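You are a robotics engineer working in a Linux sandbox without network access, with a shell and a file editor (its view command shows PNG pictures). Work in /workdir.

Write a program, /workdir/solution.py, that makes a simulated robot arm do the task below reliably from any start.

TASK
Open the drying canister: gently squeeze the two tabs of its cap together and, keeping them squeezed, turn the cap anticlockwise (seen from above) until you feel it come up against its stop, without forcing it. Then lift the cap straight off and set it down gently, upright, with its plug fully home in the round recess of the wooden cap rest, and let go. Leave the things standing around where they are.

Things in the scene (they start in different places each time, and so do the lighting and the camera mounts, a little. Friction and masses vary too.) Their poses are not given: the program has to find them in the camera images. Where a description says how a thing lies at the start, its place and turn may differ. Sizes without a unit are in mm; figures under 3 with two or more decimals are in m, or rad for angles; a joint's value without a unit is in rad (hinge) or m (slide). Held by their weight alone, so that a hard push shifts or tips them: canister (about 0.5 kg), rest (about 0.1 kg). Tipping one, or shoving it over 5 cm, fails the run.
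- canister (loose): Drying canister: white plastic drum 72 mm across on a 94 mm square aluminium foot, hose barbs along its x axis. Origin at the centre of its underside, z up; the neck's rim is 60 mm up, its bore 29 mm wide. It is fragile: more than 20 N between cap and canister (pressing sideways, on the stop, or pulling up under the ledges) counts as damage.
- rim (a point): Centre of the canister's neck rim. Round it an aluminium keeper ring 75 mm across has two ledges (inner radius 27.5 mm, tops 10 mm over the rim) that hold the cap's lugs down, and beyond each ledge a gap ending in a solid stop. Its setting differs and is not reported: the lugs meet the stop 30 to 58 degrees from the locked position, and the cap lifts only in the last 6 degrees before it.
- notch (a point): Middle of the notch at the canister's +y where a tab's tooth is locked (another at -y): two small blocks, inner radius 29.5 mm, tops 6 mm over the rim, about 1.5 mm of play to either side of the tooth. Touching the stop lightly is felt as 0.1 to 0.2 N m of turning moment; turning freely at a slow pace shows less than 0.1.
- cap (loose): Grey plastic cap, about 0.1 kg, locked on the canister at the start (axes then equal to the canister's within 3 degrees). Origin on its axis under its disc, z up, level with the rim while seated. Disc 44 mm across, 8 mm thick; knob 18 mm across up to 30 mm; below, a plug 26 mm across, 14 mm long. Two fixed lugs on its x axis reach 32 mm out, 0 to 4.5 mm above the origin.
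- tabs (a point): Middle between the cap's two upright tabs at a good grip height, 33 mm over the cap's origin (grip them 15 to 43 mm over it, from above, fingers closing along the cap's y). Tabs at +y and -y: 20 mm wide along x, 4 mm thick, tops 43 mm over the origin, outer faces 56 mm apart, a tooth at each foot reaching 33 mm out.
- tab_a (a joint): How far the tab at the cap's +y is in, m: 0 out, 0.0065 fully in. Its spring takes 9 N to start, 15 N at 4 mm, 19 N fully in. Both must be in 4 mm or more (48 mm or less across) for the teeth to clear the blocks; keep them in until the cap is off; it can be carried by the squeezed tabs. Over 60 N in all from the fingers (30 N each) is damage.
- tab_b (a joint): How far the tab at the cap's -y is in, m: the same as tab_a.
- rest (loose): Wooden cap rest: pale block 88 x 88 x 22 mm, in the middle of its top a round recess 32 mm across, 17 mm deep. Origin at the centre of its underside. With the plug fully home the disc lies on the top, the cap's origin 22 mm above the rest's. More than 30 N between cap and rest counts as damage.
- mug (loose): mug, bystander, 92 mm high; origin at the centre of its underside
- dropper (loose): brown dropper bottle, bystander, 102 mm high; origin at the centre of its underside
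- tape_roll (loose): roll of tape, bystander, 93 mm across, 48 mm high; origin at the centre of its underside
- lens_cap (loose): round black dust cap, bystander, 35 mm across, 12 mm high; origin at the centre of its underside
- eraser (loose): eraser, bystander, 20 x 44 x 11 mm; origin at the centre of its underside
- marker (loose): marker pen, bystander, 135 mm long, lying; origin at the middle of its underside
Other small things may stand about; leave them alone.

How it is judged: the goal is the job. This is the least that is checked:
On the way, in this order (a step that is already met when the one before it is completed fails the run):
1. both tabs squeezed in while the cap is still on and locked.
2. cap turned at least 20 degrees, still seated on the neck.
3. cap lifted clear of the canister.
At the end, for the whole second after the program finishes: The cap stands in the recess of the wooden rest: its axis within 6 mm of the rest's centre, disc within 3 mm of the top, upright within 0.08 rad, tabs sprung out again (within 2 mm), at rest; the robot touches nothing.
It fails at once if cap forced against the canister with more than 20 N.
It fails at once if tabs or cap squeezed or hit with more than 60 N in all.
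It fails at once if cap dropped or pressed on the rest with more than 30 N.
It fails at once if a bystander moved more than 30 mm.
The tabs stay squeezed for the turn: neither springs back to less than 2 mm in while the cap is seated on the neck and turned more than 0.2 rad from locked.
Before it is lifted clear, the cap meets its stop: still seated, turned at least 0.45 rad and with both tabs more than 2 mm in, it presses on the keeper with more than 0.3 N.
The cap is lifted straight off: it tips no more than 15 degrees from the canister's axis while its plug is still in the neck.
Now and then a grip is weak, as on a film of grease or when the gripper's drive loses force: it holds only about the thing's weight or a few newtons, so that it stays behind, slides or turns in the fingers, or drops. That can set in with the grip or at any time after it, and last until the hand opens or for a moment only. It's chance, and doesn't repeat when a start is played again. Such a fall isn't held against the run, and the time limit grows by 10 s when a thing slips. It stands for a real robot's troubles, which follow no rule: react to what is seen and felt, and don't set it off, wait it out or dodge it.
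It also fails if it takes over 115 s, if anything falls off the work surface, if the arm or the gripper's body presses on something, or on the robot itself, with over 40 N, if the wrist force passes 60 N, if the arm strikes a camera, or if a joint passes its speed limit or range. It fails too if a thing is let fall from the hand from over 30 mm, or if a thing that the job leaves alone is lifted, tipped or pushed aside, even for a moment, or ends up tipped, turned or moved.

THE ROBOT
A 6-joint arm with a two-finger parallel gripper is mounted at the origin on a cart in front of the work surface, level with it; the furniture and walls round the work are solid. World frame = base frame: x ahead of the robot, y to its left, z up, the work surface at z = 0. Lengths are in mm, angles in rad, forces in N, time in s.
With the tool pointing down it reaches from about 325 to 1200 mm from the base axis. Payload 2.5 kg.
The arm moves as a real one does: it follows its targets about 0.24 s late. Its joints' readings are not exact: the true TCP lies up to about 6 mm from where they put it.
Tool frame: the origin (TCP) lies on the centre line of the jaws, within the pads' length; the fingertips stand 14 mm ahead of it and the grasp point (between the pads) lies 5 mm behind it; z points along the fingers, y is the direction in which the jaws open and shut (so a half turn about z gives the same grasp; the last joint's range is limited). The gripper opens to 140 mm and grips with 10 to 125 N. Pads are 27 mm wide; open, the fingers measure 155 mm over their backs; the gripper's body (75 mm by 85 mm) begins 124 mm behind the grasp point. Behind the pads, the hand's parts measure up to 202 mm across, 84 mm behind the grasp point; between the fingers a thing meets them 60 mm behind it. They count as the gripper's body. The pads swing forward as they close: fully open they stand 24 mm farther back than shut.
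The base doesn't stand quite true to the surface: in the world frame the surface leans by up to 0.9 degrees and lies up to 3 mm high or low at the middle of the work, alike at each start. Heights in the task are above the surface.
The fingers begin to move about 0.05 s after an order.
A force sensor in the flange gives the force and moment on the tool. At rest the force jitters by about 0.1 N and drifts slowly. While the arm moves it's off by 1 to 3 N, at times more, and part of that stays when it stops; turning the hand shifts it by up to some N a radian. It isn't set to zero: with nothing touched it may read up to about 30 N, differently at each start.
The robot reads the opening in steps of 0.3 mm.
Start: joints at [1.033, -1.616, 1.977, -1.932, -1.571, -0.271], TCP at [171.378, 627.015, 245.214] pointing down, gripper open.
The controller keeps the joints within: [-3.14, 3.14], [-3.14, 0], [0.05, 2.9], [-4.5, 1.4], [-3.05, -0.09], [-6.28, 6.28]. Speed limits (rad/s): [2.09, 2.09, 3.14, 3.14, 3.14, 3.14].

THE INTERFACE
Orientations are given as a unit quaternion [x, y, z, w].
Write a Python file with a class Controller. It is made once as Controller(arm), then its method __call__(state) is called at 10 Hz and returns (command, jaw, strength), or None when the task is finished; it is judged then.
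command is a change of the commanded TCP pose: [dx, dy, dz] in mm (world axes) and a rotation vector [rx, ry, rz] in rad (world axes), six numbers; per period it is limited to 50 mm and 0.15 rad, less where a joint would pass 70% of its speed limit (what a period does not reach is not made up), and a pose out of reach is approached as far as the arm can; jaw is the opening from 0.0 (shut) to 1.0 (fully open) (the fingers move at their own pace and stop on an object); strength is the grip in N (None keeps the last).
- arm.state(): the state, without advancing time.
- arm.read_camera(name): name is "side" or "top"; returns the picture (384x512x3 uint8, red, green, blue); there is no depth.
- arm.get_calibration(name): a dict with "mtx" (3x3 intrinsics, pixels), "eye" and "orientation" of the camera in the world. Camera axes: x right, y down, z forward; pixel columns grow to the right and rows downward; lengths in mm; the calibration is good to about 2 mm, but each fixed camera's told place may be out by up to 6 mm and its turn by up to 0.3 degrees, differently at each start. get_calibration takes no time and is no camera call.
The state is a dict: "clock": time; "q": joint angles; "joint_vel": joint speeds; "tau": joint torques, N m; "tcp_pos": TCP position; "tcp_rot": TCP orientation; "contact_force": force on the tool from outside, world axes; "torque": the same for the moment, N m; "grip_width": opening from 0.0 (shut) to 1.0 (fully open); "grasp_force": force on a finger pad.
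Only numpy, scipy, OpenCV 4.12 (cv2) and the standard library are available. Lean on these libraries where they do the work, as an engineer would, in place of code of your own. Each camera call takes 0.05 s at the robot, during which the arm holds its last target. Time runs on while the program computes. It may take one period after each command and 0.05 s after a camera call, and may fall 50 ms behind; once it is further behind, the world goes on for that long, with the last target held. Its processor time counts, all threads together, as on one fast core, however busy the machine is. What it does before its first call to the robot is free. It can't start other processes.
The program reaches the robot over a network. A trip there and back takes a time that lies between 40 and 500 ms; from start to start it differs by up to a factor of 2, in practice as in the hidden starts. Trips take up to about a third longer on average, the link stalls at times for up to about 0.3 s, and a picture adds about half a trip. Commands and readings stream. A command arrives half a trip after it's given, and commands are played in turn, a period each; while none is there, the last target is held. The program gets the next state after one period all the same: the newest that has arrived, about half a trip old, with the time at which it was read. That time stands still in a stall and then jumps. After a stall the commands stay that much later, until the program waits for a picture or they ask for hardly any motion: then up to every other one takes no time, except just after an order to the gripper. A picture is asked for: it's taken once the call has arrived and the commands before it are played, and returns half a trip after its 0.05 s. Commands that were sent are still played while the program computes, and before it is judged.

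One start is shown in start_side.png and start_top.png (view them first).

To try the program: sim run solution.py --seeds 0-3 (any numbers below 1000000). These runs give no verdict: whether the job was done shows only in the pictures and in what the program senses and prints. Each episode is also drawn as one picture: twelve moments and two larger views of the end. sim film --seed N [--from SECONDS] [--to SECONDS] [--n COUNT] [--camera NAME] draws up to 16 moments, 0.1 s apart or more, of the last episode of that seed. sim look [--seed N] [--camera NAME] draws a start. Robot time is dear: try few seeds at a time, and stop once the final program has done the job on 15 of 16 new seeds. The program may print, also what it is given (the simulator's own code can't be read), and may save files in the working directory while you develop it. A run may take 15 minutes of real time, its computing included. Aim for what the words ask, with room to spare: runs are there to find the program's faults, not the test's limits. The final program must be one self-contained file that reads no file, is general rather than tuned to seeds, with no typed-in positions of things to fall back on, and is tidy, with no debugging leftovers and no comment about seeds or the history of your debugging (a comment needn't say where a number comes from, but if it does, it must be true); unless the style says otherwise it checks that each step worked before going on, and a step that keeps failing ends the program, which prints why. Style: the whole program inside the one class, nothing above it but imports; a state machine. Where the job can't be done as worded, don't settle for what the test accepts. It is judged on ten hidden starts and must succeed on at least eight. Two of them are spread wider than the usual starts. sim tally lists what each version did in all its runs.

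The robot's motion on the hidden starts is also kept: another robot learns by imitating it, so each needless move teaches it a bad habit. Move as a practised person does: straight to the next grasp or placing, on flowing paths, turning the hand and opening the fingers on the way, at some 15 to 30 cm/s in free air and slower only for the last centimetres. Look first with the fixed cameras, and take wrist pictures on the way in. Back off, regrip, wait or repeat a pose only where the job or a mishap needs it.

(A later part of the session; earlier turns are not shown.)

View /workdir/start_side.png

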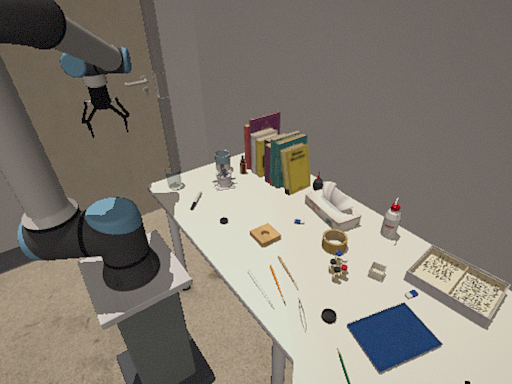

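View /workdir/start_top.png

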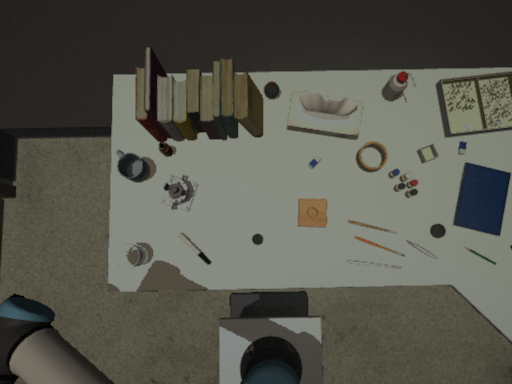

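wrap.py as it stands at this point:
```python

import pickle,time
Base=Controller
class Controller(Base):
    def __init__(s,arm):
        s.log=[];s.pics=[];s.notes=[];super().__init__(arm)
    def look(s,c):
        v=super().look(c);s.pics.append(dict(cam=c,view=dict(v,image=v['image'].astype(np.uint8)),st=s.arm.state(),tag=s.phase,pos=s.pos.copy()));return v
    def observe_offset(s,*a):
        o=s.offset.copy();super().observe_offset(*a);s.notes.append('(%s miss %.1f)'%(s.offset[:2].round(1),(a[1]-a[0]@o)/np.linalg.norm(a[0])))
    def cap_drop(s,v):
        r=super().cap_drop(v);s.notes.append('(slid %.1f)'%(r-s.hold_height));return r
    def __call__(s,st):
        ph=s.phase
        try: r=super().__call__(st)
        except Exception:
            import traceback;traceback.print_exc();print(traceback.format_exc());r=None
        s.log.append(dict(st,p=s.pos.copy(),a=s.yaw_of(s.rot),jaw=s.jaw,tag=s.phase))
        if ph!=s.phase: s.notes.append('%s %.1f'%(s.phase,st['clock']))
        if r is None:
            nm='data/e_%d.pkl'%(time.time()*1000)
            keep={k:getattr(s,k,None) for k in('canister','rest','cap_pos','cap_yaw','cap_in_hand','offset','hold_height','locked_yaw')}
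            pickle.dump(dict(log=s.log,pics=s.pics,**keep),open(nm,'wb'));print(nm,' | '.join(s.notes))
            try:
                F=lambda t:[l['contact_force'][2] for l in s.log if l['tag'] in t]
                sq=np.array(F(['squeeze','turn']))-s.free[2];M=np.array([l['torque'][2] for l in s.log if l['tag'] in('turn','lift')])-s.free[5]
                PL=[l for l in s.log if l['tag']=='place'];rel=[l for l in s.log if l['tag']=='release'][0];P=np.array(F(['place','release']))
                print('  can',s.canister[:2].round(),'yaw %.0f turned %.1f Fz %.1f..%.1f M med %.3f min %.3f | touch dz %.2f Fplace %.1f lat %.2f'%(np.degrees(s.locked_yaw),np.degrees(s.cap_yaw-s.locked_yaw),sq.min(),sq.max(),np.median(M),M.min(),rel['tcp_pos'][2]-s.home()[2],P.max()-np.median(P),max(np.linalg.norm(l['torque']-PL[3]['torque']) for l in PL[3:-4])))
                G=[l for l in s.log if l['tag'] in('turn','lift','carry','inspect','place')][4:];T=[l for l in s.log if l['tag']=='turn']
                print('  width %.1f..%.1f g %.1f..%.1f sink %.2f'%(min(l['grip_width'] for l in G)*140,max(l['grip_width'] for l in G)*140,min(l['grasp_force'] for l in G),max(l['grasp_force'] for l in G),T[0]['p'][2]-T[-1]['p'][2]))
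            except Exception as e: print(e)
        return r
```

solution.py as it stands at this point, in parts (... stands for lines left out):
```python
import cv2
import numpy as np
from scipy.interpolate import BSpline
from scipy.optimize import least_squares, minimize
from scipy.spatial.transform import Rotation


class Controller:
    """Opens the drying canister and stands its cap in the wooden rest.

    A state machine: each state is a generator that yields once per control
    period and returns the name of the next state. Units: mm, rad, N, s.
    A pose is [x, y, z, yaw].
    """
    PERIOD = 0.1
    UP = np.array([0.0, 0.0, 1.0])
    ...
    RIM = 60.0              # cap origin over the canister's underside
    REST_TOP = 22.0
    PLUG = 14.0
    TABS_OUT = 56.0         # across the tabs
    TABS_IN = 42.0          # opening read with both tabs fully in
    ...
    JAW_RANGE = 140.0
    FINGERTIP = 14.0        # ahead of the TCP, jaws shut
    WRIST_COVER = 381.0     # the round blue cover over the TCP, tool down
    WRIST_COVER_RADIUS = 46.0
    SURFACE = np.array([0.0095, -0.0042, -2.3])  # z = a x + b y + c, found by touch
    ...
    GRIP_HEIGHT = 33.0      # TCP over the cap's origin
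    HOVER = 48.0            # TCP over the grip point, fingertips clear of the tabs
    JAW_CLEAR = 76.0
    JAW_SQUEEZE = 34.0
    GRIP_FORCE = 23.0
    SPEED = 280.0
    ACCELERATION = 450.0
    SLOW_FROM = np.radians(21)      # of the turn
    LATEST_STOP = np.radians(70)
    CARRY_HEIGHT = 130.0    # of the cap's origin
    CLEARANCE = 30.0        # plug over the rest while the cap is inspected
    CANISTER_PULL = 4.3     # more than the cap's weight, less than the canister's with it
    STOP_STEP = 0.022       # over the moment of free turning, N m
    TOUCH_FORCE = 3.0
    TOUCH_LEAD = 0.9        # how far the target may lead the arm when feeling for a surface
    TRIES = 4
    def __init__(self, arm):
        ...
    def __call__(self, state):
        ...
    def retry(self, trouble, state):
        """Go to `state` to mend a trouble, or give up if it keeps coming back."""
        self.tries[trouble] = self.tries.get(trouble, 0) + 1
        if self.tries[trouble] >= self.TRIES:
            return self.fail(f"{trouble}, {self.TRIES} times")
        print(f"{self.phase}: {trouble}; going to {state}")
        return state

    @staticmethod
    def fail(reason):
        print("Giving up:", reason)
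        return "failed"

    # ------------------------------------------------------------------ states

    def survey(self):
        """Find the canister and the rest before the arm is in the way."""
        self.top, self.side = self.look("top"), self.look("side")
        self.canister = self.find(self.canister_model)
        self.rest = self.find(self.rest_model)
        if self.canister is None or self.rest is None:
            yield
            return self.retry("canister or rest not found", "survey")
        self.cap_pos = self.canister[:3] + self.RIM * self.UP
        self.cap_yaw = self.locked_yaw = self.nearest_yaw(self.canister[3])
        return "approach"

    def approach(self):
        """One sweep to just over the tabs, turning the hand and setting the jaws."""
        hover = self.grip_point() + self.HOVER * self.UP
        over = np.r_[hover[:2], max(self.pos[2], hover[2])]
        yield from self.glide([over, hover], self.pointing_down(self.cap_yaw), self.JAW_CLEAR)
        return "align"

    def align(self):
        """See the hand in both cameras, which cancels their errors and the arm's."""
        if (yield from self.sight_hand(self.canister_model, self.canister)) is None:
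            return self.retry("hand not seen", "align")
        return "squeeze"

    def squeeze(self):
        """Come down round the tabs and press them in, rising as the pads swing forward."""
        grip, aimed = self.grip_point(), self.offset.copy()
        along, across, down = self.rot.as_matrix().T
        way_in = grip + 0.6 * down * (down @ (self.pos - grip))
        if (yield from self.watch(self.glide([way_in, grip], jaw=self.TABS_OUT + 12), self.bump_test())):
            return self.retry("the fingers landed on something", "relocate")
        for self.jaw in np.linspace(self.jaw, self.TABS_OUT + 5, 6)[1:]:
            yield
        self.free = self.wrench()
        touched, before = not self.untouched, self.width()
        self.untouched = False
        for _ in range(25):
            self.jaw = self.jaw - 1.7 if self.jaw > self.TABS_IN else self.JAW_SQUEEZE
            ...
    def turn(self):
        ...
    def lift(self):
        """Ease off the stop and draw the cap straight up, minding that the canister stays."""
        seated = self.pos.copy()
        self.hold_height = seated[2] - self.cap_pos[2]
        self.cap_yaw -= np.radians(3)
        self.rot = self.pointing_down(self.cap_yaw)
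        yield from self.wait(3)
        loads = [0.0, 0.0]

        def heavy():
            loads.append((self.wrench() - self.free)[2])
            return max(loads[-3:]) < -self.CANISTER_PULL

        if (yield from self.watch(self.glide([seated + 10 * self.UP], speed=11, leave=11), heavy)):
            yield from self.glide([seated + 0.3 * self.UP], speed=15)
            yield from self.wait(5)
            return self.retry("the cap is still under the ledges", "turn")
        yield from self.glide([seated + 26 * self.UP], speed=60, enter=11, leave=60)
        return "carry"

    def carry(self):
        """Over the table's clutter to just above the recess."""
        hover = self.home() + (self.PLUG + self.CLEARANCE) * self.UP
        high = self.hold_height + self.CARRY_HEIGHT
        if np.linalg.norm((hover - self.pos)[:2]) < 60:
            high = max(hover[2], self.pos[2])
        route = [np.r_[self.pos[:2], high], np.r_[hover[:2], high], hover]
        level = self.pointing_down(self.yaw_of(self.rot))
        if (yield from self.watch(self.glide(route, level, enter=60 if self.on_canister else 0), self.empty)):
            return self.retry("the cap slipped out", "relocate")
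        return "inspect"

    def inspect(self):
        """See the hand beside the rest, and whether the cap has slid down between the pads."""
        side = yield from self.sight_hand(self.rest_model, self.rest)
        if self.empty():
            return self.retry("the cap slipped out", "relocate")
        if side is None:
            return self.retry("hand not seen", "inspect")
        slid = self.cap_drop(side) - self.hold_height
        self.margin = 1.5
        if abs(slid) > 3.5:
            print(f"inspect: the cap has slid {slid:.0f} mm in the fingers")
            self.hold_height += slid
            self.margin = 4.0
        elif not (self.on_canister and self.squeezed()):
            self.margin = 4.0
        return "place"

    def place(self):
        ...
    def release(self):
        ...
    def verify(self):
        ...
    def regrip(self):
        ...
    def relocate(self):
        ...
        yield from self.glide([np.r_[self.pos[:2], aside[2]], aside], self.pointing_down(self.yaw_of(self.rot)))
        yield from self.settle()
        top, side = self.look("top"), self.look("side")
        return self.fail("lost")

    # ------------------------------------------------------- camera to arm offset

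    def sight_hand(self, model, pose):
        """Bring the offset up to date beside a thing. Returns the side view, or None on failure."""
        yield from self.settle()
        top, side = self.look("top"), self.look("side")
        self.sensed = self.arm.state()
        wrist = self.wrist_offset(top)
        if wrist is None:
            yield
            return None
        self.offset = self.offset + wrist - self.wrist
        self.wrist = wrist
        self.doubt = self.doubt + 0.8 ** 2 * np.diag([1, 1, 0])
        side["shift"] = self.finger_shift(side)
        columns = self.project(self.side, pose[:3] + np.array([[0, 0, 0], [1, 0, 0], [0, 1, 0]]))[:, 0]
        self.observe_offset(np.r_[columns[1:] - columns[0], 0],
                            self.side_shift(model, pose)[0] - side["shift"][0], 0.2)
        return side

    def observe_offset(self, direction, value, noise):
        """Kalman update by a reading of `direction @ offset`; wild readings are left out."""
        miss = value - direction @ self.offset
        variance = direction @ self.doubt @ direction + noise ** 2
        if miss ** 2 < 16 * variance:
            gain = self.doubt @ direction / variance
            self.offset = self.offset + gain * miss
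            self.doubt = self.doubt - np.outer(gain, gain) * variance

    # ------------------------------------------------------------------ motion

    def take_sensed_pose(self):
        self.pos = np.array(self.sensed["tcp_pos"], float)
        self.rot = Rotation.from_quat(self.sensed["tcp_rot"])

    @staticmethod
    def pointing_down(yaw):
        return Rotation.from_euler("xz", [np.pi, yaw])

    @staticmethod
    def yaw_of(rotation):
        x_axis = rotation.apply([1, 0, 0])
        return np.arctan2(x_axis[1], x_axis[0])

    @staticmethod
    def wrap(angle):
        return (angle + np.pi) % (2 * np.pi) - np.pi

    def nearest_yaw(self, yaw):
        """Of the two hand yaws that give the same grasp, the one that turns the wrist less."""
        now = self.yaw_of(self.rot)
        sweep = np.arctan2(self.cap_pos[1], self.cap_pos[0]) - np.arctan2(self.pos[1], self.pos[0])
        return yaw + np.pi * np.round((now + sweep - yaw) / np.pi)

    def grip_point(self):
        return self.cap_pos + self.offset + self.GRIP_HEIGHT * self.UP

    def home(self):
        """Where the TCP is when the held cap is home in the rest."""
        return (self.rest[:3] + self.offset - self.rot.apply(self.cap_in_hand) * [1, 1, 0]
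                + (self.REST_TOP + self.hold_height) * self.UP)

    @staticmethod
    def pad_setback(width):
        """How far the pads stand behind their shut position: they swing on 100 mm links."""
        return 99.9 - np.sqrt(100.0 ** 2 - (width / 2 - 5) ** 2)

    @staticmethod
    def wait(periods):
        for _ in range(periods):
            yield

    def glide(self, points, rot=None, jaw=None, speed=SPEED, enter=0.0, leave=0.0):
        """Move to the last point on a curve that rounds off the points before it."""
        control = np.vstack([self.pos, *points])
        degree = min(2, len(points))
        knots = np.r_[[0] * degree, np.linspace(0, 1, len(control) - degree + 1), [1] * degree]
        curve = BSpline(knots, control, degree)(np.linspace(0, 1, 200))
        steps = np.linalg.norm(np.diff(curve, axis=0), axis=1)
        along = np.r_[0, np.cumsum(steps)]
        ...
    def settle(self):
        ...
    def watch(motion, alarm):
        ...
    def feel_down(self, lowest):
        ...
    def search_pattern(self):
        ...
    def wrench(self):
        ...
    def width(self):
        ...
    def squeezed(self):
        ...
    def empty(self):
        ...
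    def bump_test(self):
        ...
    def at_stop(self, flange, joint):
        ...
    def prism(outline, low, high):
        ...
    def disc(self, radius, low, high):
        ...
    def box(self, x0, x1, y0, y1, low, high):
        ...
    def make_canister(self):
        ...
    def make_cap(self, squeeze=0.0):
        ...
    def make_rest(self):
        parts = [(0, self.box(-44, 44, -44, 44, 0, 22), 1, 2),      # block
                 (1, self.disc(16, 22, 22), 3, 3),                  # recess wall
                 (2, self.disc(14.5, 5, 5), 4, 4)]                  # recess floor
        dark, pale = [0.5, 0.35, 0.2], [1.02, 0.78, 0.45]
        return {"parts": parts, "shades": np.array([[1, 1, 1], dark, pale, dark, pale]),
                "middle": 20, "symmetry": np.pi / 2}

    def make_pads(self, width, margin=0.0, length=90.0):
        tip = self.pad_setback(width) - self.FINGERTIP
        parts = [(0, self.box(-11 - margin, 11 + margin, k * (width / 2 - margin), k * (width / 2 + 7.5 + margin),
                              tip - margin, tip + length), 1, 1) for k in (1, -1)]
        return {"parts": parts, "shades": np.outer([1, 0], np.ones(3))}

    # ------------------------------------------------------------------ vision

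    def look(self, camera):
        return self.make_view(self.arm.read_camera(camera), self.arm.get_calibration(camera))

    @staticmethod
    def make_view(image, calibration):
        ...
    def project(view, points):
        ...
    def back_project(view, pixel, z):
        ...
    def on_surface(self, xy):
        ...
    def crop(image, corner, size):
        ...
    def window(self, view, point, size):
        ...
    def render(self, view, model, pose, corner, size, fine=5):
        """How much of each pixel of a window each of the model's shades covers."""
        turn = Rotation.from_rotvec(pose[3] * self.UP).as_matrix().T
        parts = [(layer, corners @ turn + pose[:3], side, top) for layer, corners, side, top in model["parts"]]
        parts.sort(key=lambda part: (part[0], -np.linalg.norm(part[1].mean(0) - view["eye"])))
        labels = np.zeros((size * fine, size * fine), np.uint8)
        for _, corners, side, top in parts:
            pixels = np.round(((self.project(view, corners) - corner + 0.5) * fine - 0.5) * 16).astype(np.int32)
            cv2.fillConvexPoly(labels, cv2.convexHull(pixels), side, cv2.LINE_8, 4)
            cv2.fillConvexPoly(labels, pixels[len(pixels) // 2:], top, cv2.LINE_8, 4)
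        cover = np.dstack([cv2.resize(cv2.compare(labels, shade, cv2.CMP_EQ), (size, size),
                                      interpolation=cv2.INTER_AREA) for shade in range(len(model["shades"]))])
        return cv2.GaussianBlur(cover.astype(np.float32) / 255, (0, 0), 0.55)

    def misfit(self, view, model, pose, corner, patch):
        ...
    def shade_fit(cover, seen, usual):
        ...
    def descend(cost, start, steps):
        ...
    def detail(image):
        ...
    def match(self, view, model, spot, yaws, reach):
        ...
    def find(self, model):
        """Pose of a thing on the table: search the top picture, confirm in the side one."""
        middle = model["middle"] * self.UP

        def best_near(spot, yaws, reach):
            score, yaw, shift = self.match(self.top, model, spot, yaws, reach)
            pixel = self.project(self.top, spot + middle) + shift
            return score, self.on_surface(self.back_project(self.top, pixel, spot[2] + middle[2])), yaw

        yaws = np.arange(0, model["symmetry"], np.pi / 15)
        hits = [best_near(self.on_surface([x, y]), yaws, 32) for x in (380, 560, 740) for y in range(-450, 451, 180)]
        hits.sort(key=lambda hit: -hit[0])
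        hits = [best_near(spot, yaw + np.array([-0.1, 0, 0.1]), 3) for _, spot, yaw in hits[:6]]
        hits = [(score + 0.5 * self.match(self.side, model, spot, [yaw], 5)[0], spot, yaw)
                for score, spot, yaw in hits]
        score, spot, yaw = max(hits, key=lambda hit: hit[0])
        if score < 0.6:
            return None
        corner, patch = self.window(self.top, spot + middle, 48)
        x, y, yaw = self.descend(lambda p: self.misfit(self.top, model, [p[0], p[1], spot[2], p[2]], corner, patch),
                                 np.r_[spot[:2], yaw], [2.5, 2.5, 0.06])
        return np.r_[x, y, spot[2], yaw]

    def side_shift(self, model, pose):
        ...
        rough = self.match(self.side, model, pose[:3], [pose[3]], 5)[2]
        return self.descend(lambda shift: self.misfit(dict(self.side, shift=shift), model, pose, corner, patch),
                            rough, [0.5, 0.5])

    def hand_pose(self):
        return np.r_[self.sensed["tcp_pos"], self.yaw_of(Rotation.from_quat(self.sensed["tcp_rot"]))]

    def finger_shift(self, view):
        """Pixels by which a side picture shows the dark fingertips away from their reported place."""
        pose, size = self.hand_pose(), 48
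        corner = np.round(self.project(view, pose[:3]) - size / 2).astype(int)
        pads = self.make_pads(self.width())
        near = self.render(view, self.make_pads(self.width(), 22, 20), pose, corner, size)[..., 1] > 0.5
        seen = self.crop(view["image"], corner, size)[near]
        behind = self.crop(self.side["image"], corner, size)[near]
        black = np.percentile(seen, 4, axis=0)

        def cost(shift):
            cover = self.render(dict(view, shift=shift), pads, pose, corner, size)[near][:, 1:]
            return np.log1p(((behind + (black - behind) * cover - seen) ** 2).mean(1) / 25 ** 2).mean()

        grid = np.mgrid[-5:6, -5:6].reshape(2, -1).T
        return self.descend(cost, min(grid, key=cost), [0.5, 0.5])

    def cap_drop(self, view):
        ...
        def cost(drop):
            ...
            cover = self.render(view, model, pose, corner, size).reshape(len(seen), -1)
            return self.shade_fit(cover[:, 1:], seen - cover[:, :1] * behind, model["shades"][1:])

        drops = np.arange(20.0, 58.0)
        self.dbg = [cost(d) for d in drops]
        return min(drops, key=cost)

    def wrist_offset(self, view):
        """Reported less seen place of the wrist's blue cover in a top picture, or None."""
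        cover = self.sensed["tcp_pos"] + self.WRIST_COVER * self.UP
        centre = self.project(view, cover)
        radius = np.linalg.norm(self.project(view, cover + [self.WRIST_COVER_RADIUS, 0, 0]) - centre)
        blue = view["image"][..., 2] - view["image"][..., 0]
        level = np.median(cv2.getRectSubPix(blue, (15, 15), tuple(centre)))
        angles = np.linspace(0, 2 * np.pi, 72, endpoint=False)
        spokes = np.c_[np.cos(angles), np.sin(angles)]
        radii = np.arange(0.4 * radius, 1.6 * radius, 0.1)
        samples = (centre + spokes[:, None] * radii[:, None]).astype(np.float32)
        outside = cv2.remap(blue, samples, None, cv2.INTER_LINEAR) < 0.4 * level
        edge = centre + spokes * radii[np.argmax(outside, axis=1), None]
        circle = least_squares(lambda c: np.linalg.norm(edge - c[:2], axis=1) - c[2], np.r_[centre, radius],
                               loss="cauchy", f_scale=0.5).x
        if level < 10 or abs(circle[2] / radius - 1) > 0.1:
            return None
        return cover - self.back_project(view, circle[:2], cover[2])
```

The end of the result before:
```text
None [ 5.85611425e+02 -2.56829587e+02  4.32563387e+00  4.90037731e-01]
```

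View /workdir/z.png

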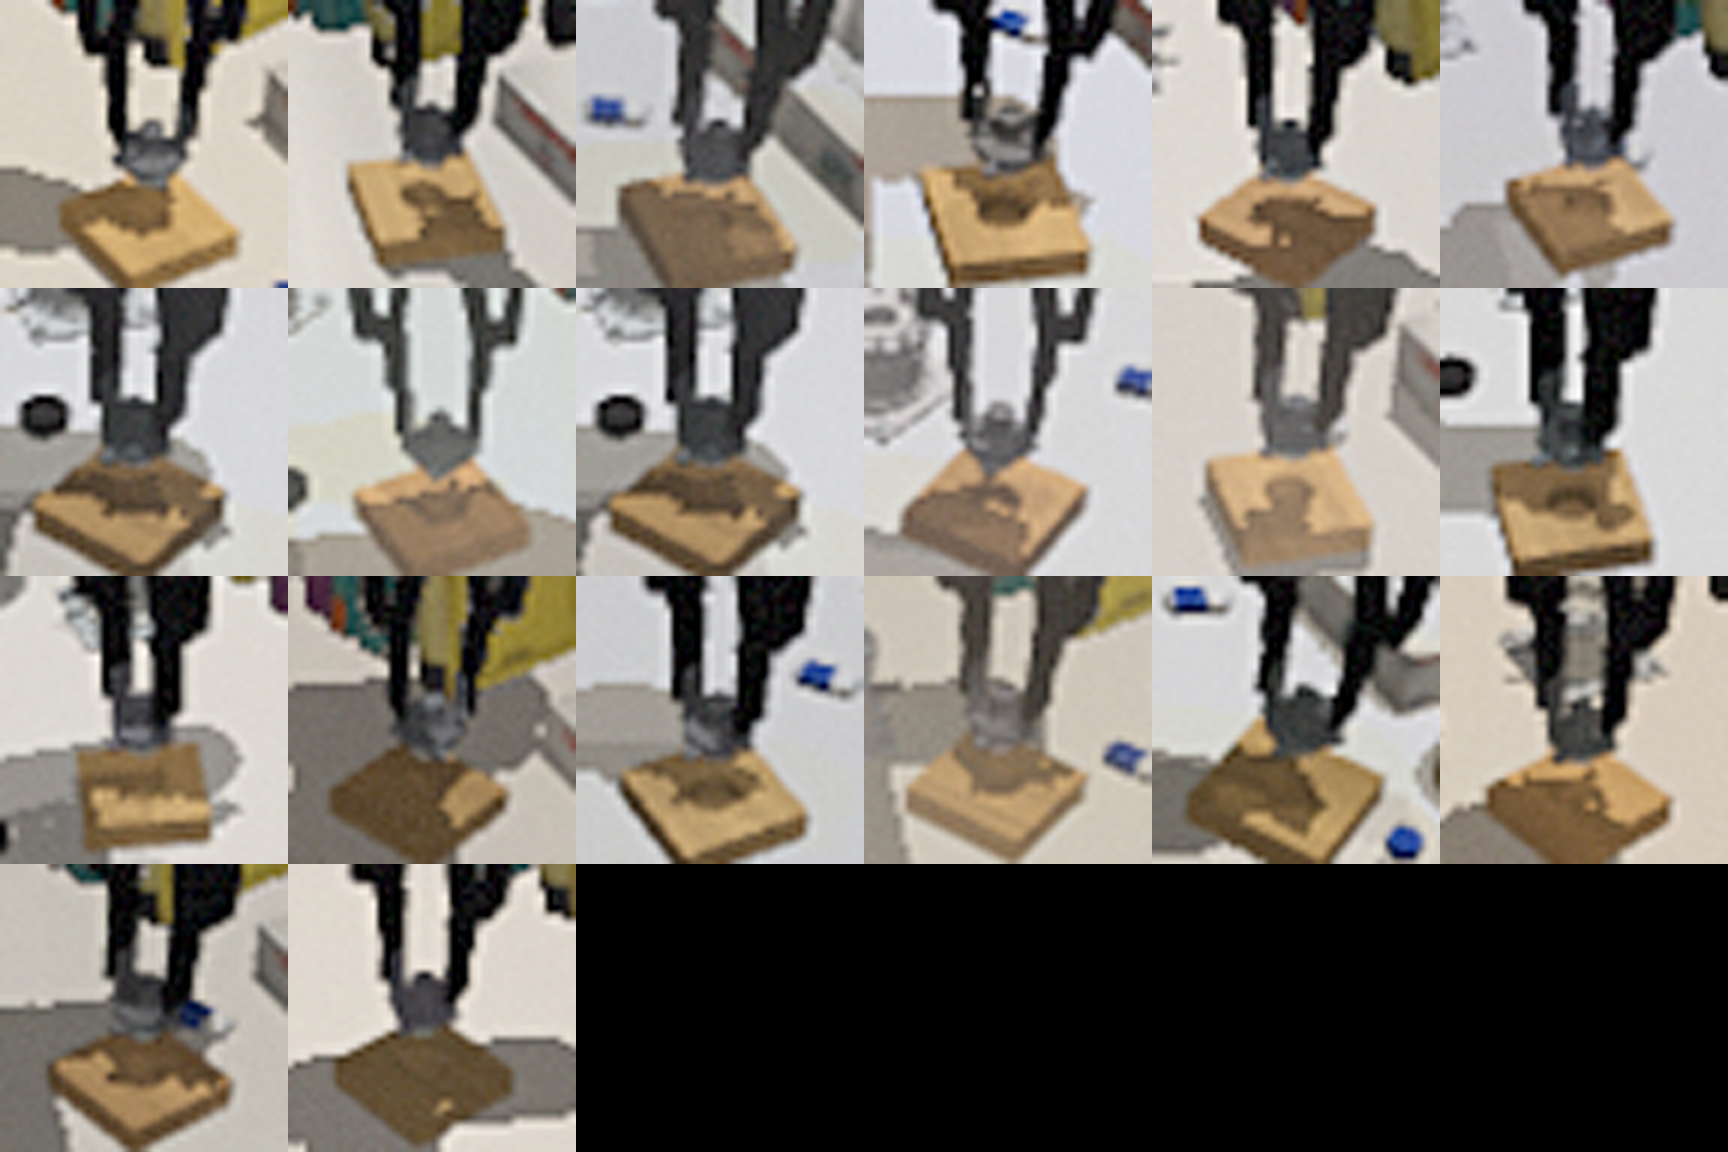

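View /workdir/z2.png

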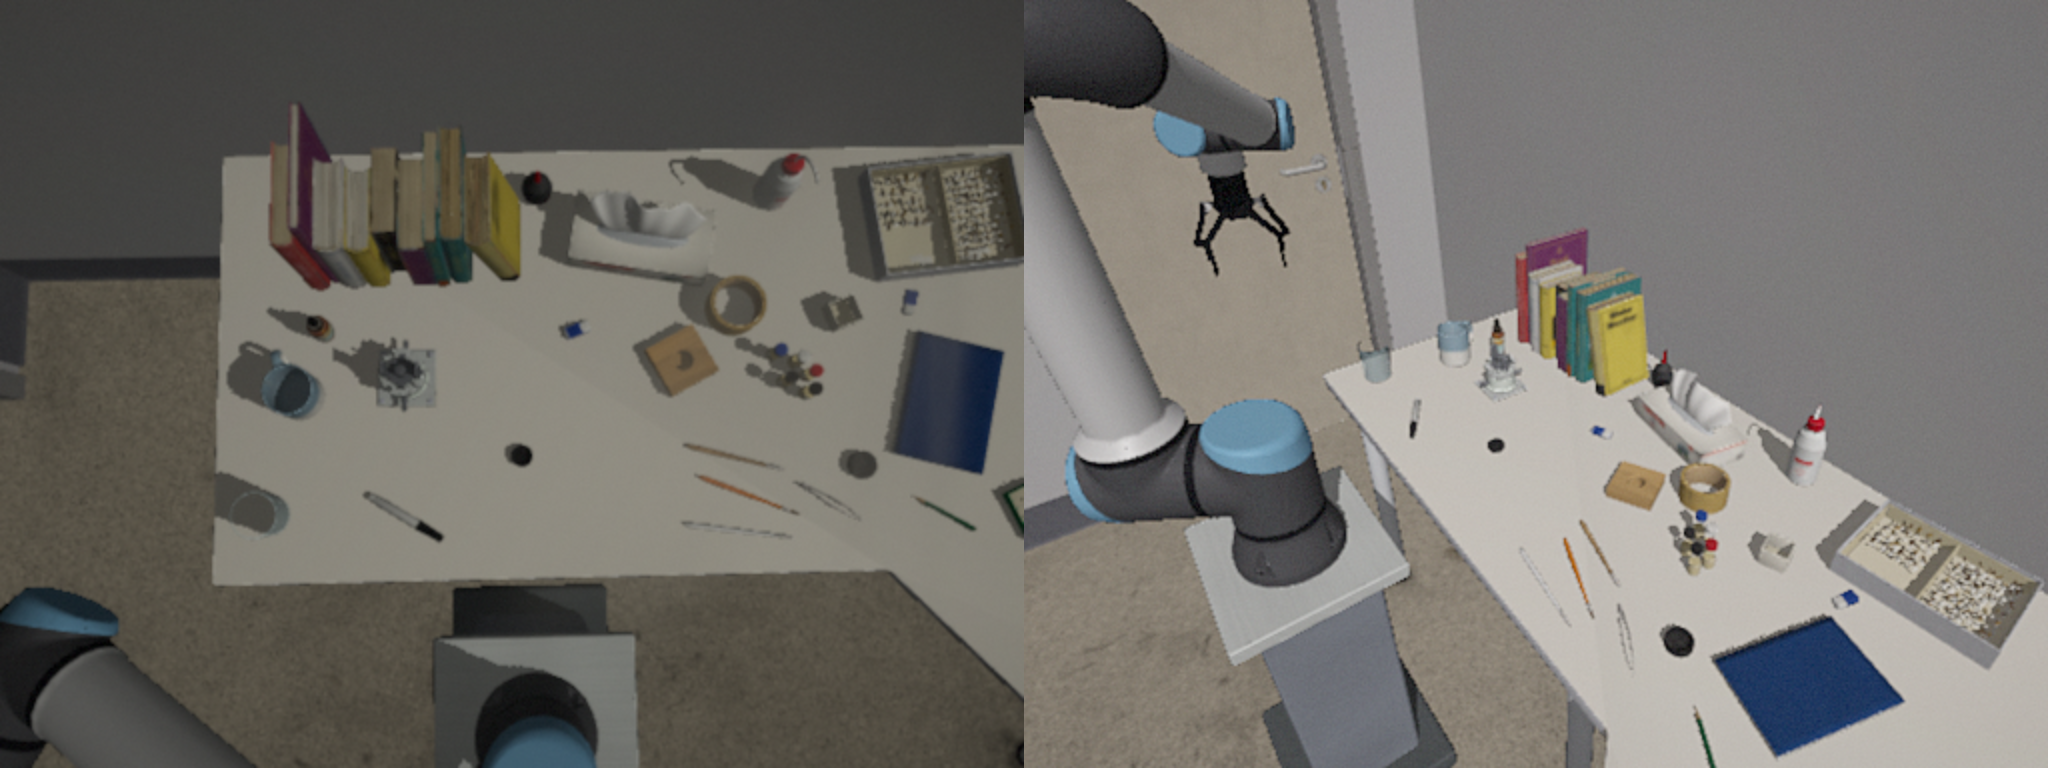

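```bash
cd /workdir; python3 - <<'E'
s=open('solution.py').read()
a=s.index("    def finger_shift"); b=s.index("    def wrist_offset")
s=s[:a]+'''    @staticmethod
    def overlay_misfit(seen, behind, cover, shades):
        """Misfit per pixel of a model drawn over an earlier picture on which shadows may have fallen."""
        rest = seen - cover[:, 1:] @ shades
        ground = cover[:, :1] * behind
        light = np.clip((rest * ground).sum(1) / ((ground ** 2).sum(1) + 1e-6), 0.45, 1.05)
        return np.log1p(((rest - light[:, None] * ground) ** 2).mean(1) / 10 ** 2)

    def hand_fit(self, view, drop):
        """Fit the fingers, and the cap if it is held about `drop` under the TCP, in a side picture.

        Returns how many pixels to the right of their expected place they are, and the cap's drop.
        """
        pose, size = self.hand_pose(), 36
        corner = np.round(self.project(view, pose[:3] - 20 * self.UP) - size / 2).astype(int)
        cap = self.make_cap((self.TABS_OUT - self.width()) / 2)["parts"] if drop else []
        pads = [(3, corners, 3, 3) for corners in self.pads(self.width())]

        def draw(parts, right=0.0):
            model = {"parts": parts, "shades": np.zeros((4, 3))}
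            return self.render(view, model, pose, corner - [right, 0], size).reshape(size * size, -1)

        def hand(drop):
            return pads + [(layer, corners - drop * self.UP, side, top) for layer, corners, side, top in cap]

        near = draw([(0, self.disc(40 + self.width() / 4, -80 if drop else -15, -15 if drop else 0), 1, 1)])[:, 1] > 0.5
        seen = self.crop(view["image"], corner, size).reshape(-1, 3)
        behind = self.crop(self.side["image"], corner, size).reshape(-1, 3)
        usual = draw(hand(drop))
        black = np.percentile(seen[usual[:, 3] > 0.3], 20, axis=0)
        grey = np.median(seen[usual[:, 1:3].sum(1) > 0.8], axis=0) if drop else black
        shades = np.array([0.7 * grey + 0.3 * black, 1.1 * grey, black])

        def cost(x):
            return self.overlay_misfit(seen[near], behind[near], draw(hand(x[1]), x[0])[near], shades).sum()

        grid = [(right, drop + slid) for right in np.arange(-1.5, 1.6, 0.5) for slid in (range(-3, 22, 3) if drop else [0])]
        return self.descend(cost, np.array(min(grid, key=cost)), [0.4, 2.0])

'''+s[b:]
a=s.index("    def make_pads"); b=s.index("    # ------------------------------------------------------------------ vision")
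s=s[:a]+'''    def pads(self, width):
        """The two fingers' lower ends, about the TCP with the tool down."""
        tip = self.pad_setback(width) - self.FINGERTIP
        return [self.box(-11, 11, k * width / 2, k * (width / 2 + 7.5), tip, tip + 90) for k in (1, -1)]

'''+s[b:]
a=s.index("    def sight_hand"); b=s.index("    def observe_offset")
s=s[:a]+'''    def sight_hand(self, model, pose, drop=0.0):
        """Bring the offset up to date beside a thing.

        Returns how far under the TCP a held cap is seen, or None if the hand is not seen.
        """
        yield from self.settle()
        top, side = self.look("top"), self.look("side")
        self.sensed = self.arm.state()
        wrist = self.wrist_offset(top)
        if wrist is None:
            yield
            return None
        self.offset = self.offset + wrist - self.wrist
        self.wrist = wrist
        self.doubt = self.doubt + 0.8 ** 2 * np.diag([1, 1, 0])
        slopes = self.project(side, pose[:3] + np.eye(3)) - self.project(side, pose[:3])
        side["shift"] = self.side_shift(model, pose) - self.offset @ slopes
        right, drop = self.hand_fit(side, drop)
        self.observe_offset(slopes[:, 0], self.offset @ slopes[:, 0] - right, 0.25)
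        return drop

'''+s[b:]
s=s.replace('''        side = yield from self.sight_hand(self.rest_model, self.rest)
''','''        drop = yield from self.sight_hand(self.rest_model, self.rest, self.hold_height)
''').replace("        if side is None:\n","        if drop is None:\n").replace("self.cap_drop(side) - self","drop - self")
open('solution.py','w').write(s)
w=open('wrap.py').read()
w=w.replace("""cap_drop(s,v):
        r=super().cap_drop(v);s.notes.append('(slid %.1f)'%(r-s.hold_height));return r""","""hand_fit(s,v,d):
        r=super().hand_fit(v,d)
        if d:s.notes.append('(slid %.1f)'%(r[1]-d))
        return r""")
open('wrap.py','w').write(w)
E
cat > q3.py <<'E'
import pickle,glob,numpy as np,cv2,time
from solution import Controller
np.set_printoptions(suppress=True,precision=1,linewidth=200)
class A:
    def __init__(s,P):s.P=P
    def state(s):return s.P[-1]['st']
E=[]
for f in sorted(glob.glob('data/e_*')):
    d=pickle.load(open(f,'rb'))
    if 'view' not in d['pics'][0] or d['canister'] is None:continue
    V=lambda p:dict(p['view'],image=p['view']['image'].astype(np.float32),shift=np.zeros(2))
    c=Controller(None);c.top,c.side=V(d['pics'][0]),V(d['pics'][1]);row=[]
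    hh=d.get('hold_height') or (d['seated_z']-60-d['canister'][2] if d.get('seated_z') else 0)
    if d.get('hold_height'): hh=[l for l in d['log'] if l['tag']=='lift'][0]['p'][2]-60-d['canister'][2]
    for tag,m,pose,dr in(('align',c.canister_model,d['canister'],0),('inspect',c.rest_model,d['rest'],hh)):
        P=[p for p in d['pics'] if p['tag']==tag][:2]
        if len(P)<2:break
        c.arm=A(P);c.look=lambda n:V([p for p in P if p['cam']==n][0]);c.settle=lambda:iter(())
        hf=Controller.hand_fit
        c.hand_fit=lambda v,dd:(lambda r:(row.extend([r[0]*4,r[1]-dd] if dd else [r[0]*4]),r)[1])(hf(c,v,dd))
        t=time.time();list(c.sight_hand(m,pose,dr));t=time.time()-t
    print(f[-10:],np.array(row),c.offset[:2],d['offset'][:2],round(t,2))
    if len(row)==3:E.append(row)
print(np.mean(E,0),np.std(E,0))
E
OMP_NUM_THREADS=1 python3 q3.py
cat > q4.py <<'E'
import pickle,glob,numpy as np,cv2,time,re
src=open('solution.py').read().replace("        score, spot, yaw = max(hits, key=lambda hit: hit[0])\n","        score, spot, yaw = max(hits, key=lambda hit: hit[0])\n        print('%.2f %.2f'%(score,max([h[0] for h in hits if np.linalg.norm(h[1]-spot)>50]+[0])),spot[:2].round(),round(np.degrees(yaw)),end=' | ')\n")
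exec(src);seen=set()
for f in sorted(glob.glob('data/[eg]_*')):
    d=pickle.load(open(f,'rb'));c=Controller(None)
    if 'ctop' in d: c.top,c.side=c.make_view(d['top'][0],d['ctop']),c.make_view(d['side'][0],d['cside'])
    elif 'view' in d['pics'][0]: c.top,c.side=[dict(p['view'],image=p['view']['image'].astype(np.float32)) for p in d['pics'][:2]]
    else: continue
    k=round(c.top['eye'].sum(),2)
    if k in seen: continue
    seen.add(k);c.find(c.canister_model);c.find(c.rest_model);print(f[-10:])
E
OMP_NUM_THREADS=1 python3 q4.py
```

```text
018850.pkl [-0.4] [-1.8 -5.2] [-1.2 -4.6] 0.13
018895.pkl [-1.2] [-1.5 -4.6] [-0.4 -3.7] 0.12
026189.pkl [-2.8] [ 9.  -8.8] [ 8.6 -8. ] 0.11
267573.pkl [-0.4 -2.4 -9.6] [-3.4 -4.7] [-2.7 -5.4] 0.11
270688.pkl [-1.1 -1.1 -4.8] [ 8.7 -6.3] [ 9.7 -7.2] 0.12
273195.pkl [-0.3 -3.3 -2.4] [ 4. -5.] [ 4.5 -5.6] 0.11
273679.pkl [-1.2  1.  -7.3] [-2.  -3.3] [-0.2 -3.7] 0.11
309408.pkl [ 2.8 -2.3 -7.3] [-0.4 -2.5] [ 1.4 -1.2] 0.12
313315.pkl [ 0.6  1.5 -3.9] [-0.1 -2.1] [ 0.7 -2.9] 0.11
319183.pkl [-0.8 -2.8  0.4] [ 3.6 -2. ] [ 3.5 -1.1] 0.1
533748.pkl [0.7 1.9 2.5] [-0.4 -2. ] [ 0.6 -3. ] 0.13
712303.pkl [ 0.3 -2.5  4.9] [-4.8 -5.8] [-5.4 -6.3] 0.11
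716293.pkl [-1.7 -0.8 -4.7] [ 8.8 -4.5] [10.  -3.4] 0.13
719466.pkl [-1.9  1.  -6.1] [ 3.6 -6.8] [ 3.6 -7.8] 0.11
769065.pkl [-1.6  3.1 -3.6] [-1.2 -4.6] [ 0.3 -3.2] 0.12
781620.pkl [ 0.4 -0.6 -2.2] [  3.2 -10.4] [ 4.7 -9.9] 0.11
790126.pkl [-2.3 -3.5 -2.3] [ 3.2 -6.5] [ 2.3 -7.8] 0.12
794975.pkl [-1.3 -2.5 -0.3] [ 4.1 -4.8] [ 3.1 -8.2] 0.1
820083.pkl [ 0.6 -5.2  3.1] [ 3.4 -0.5] [4.4 1.5] 0.12
828201.pkl [-1.4  0.2 -8.2] [ 7.2 -6.4] [ 8.  -7.1] 0.11
847313.pkl [ 0.5 -0.4  0.9] [ -1.4 -10.5] [ -2.3 -10.8] 0.11
857648.pkl [-1.   0.  -3.1] [ 1.5 -8.3] [  1.9 -10.6] 0.12
[-0.5 -1.  -2.9] [1.2 2.1 3.9]
0.87 0.52 [499. 114.] 150 | 1.21 0.46 [ 646. -120.] 66 | 018850.pkl
0.92 0.62 [570. 195.] 144 | 1.34 0.52 [553. -64.] 12 | 018895.pkl
0.91 0.52 [535. 115.] 24 | 1.35 0.51 [ 592. -113.] 84 | 026189.pkl
1.07 0.56 [598.  77.] 150 | 1.29 0.56 [ 611. -222.] 72 | 270688.pkl
0.96 0.49 [550. 263.] 162 | 1.34 0.58 [ 548. -214.] 66 | 273195.pkl
1.01 0.51 [564. 225.] 168 | 1.23 0.54 [546. -54.] 78 | 309408.pkl
1.14 0.57 [538.  84.] 162 | 1.31 0.53 [ 430. -142.] 18 | 313315.pkl
0.92 0.53 [515. 270.] 18 | 1.40 0.58 [483. -42.] 84 | 319183.pkl
0.95 0.54 [502.  19.] 12 | 1.38 0.50 [ 488. -145.] 24 | 712303.pkl
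0.97 0.52 [404. 180.] 150 | 1.13 0.54 [ 577. -148.] 66 | 716293.pkl
1.13 0.51 [579. 100.] 156 | 1.32 0.55 [ 430. -141.] 66 | 719466.pkl
0.94 0.53 [631. 258.] 162 | 1.38 0.53 [497.  27.] 60 | 769065.pkl
0.85 0.44 [556. 185.] 18 | 1.23 0.51 [636. -67.] 12 | 781620.pkl
1.11 0.56 [519. 124.] 150 | 1.29 0.53 [ 511. -184.] 78 | 790126.pkl
0.95 0.52 [526.  36.] 156 | 1.33 0.53 [576. -97.] 18 | 794975.pkl
1.08 0.56 [450. 173.] 168 | 1.31 0.52 [ 590. -320.] 18 | 820083.pkl
0.98 0.51 [594.  36.] 168 | 1.38 0.52 [ 489. -110.] 6 | 828201.pkl
0.54 0.41 [565. 195.] 0 | 1.04 0.51 [ 583. -258.] 30 | 842343.pkl
0.98 0.55 [585. 206.] 150 | 1.22 0.56 [ 603. -114.] 0 | 847313.pkl
0.92 0.48 [566. 264.] 150 | 1.30 0.56 [527. -67.] 6 | 857648.pkl
1.00 0.51 [524.  46.] 6 | 1.34 0.54 [ 538. -217.] 72 | 704448.pkl
```

```bash
cd /workdir; cat > q5.py <<'E'
import pickle,glob,numpy as np,cv2,time
from solution import Controller
out=[]
for f in sorted(glob.glob('data/e_*')):
    d=pickle.load(open(f,'rb'))
    if 'view' not in d['pics'][0] or d['canister'] is None:continue
    P=[p for p in d['pics'] if p['tag']=='inspect'][:2]
    if len(P)<2:continue
    V=lambda p:dict(p['view'],image=p['view']['image'].astype(np.float32),shift=np.zeros(2))
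    c=Controller(None);c.side=V(d['pics'][1]);v=V(P[1]);c.sensed=P[1]['st'];r=d['rest']
    hh=[l for l in d['log'] if l['tag']=='lift'][0]['p'][2]-60-d['canister'][2]
    sl=c.project(v,r[:3]+np.eye(3))-c.project(v,r[:3]);v['shift']=c.side_shift(c.rest_model,r)-d['offset']@sl
    pose=c.hand_pose();co=np.round(c.project(v,pose[:3]-[0,0,10])-16).astype(int)
    im=cv2.resize(c.crop(v['image'],co,32)[...,::-1].astype(np.uint8),None,fx=10,fy=10,interpolation=cv2.INTER_CUBIC)
    parts=[(l,p-[0,0,hh],1,1) for l,p,_,_ in c.make_cap(7)['parts']]+[(3,p,2,2) for p in c.pads(c.width())]
    k=cv2.resize(c.render(v,dict(parts=parts,shades=[0]*3),pose,co,32),None,fx=10,fy=10,interpolation=cv2.INTER_CUBIC).argmax(2)
    for i,col in((1,(0,0,255)),(2,(0,255,0))):cv2.drawContours(im,cv2.findContours((k==i).astype(np.uint8),1,1)[0],-1,col,1)
    out.append(im)
while len(out)%5:out.append(out[0]*0)
cv2.imwrite('z.png',np.vstack([np.hstack(out[i:i+5]) for i in range(0,len(out),5)]))
E
python3 q5.py
```

View /workdir/z.png

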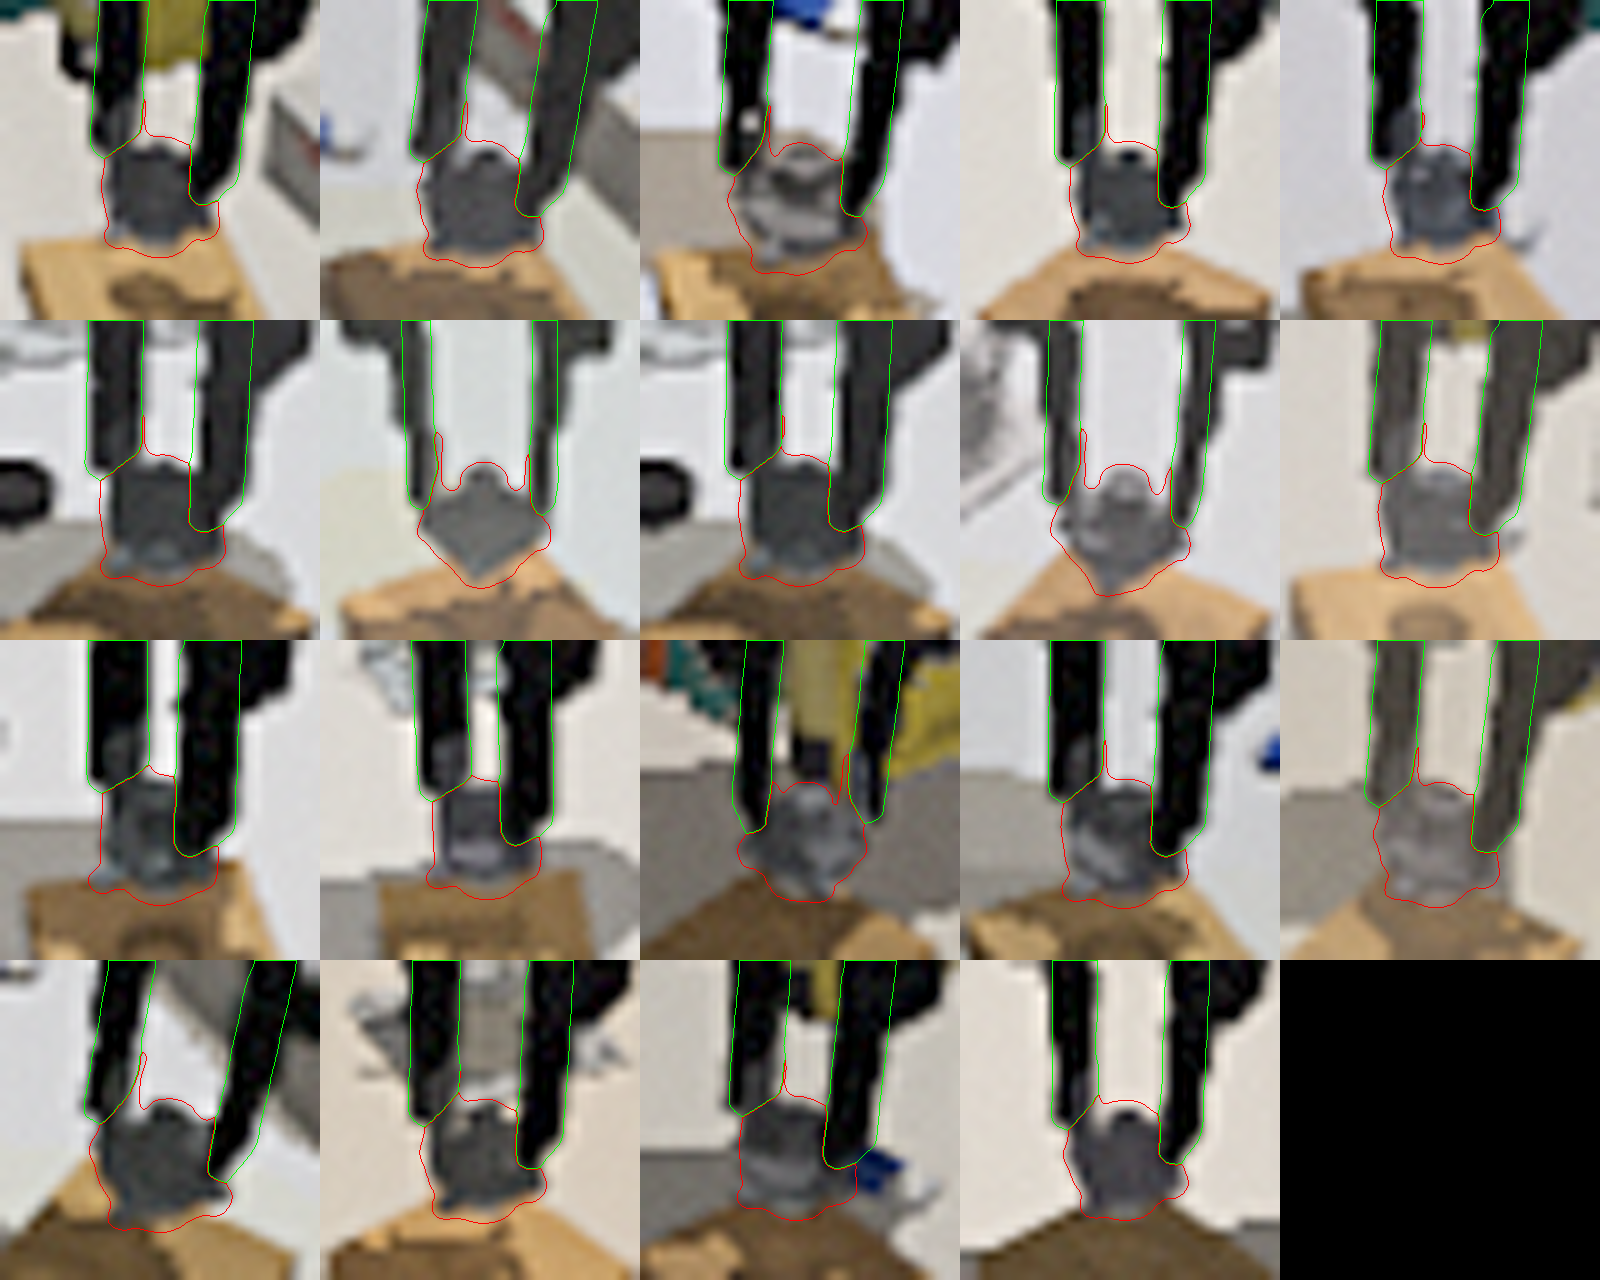

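```bash
cd /workdir; python3 - <<'E'
s=open('solution.py').read()
a=s.index("    @staticmethod\n    def overlay_misfit"); b=s.index("    def hand_fit")
s=s[:a]+'''    @staticmethod
    def overlay_misfit(seen, behind, cover, shades):
        """Misfit per pixel of a model drawn over an earlier picture on which shadows may have fallen."""
        gamma = GAM
        model, ground = cover[:, 1:] @ shades ** gamma, cover[:, :1] * behind ** gamma
        light = np.clip(((seen ** gamma - model) * ground).sum(1) / ((ground ** 2).sum(1) + 1e-6), LO ** gamma, 1.05)
        drawn = (model + light[:, None] * ground) ** (1 / gamma)
        return np.log1p(((drawn - seen) ** 2).mean(1) / SC ** 2) + PEN * (1 - light) * cover[:, 0]

'''+s[b:]
s=s.replace('-np.linalg.norm(part[1].mean(0) - view["eye"])','-np.linalg.norm((part[1].mean(0) - view["eye"])[:2])')
s=s.replace("near = draw([(0, self.disc(40 + self.width() / 4, -80 if drop else -15, -15 if drop else 0), 1, 1)])[:, 1] > 0.5","near = draw([(0, self.disc(30 + self.width() / 3, -70 if drop else -10, TOP), 1, 1)])[:, 1] > 0.5")
s=s.replace("self.box(-11, 11, k","self.box(-PW, PW, k").replace("[0.7 * grey + 0.3 * black, 1.1 * grey, black]","[grey, grey, black]")
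s=s.replace("class Controller:","import os\nGAM,LO,SC,PEN,TOP,PW=map(float,os.environ.get('P','2.2,.45,10,0,10,13').split(','))\nclass Controller:")
open('solution.py','w').write(s)
E
export OMP_NUM_THREADS=1; echo 2.2,.45,10,0,10,13 2.2,.45,20,0,10,13 2.2,.45,10,.5,10,13 2.2,.45,20,.3,10,13 2.2,.45,10,1,10,13 1,.45,10,.5,10,11 2.2,.45,20,.3,10,11 2.2,.45,20,.3,0,12 2.2,.45,20,.3,25,12 2.2,.6,15,0,10,12 3,.45,20,.3,10,12 2.2,.45,40,.1,10,12| tr ' ' '\n' | xargs -P4 -I{} sh -c 'echo {} $(P={} python3 q3.py | tail -1)'
```

```text
2.2,.45,10,.5,10,13 [-0.7 -0.6 -0.5] [1. 1.7 2.8]
2.2,.45,20,.3,10,13 [-0.5 -0.9 0.4] [1.2 1.5 2.1]
2.2,.45,10,0,10,13 [-0.7 -0.7 -0.9] [1. 1.7 2.7]
2.2,.45,20,0,10,13 [-0.5 -0.9 0.2] [1.2 1.5 2. ]
2.2,.45,10,1,10,13 [-0.7 -0.7 -0.3] [1. 1.7 2.7]
2.2,.45,20,.3,0,12 [-0.4 -1. 0.6] [1.2 1.6 2. ]
1,.45,10,.5,10,11 [-0.5 -0.4 -1.3] [1.2 1.5 3.3]
2.2,.45,20,.3,10,11 [-0.4 -1. 0.5] [1.2 1.6 1.9]
2.2,.6,15,0,10,12 [-0.4 -0.9 -0.1] [1.3 1.6 2.3]
3,.45,20,.3,10,12 [-0.2 -1. 0.9] [1.4 1.5 1.7]
2.2,.45,40,.1,10,12 [-0.3 -1. 0.8] [1.2 1.5 1.7]
2.2,.45,20,.3,25,12 [-0.3 -0.9 0.4] [1.2 1.5 1.8]
```

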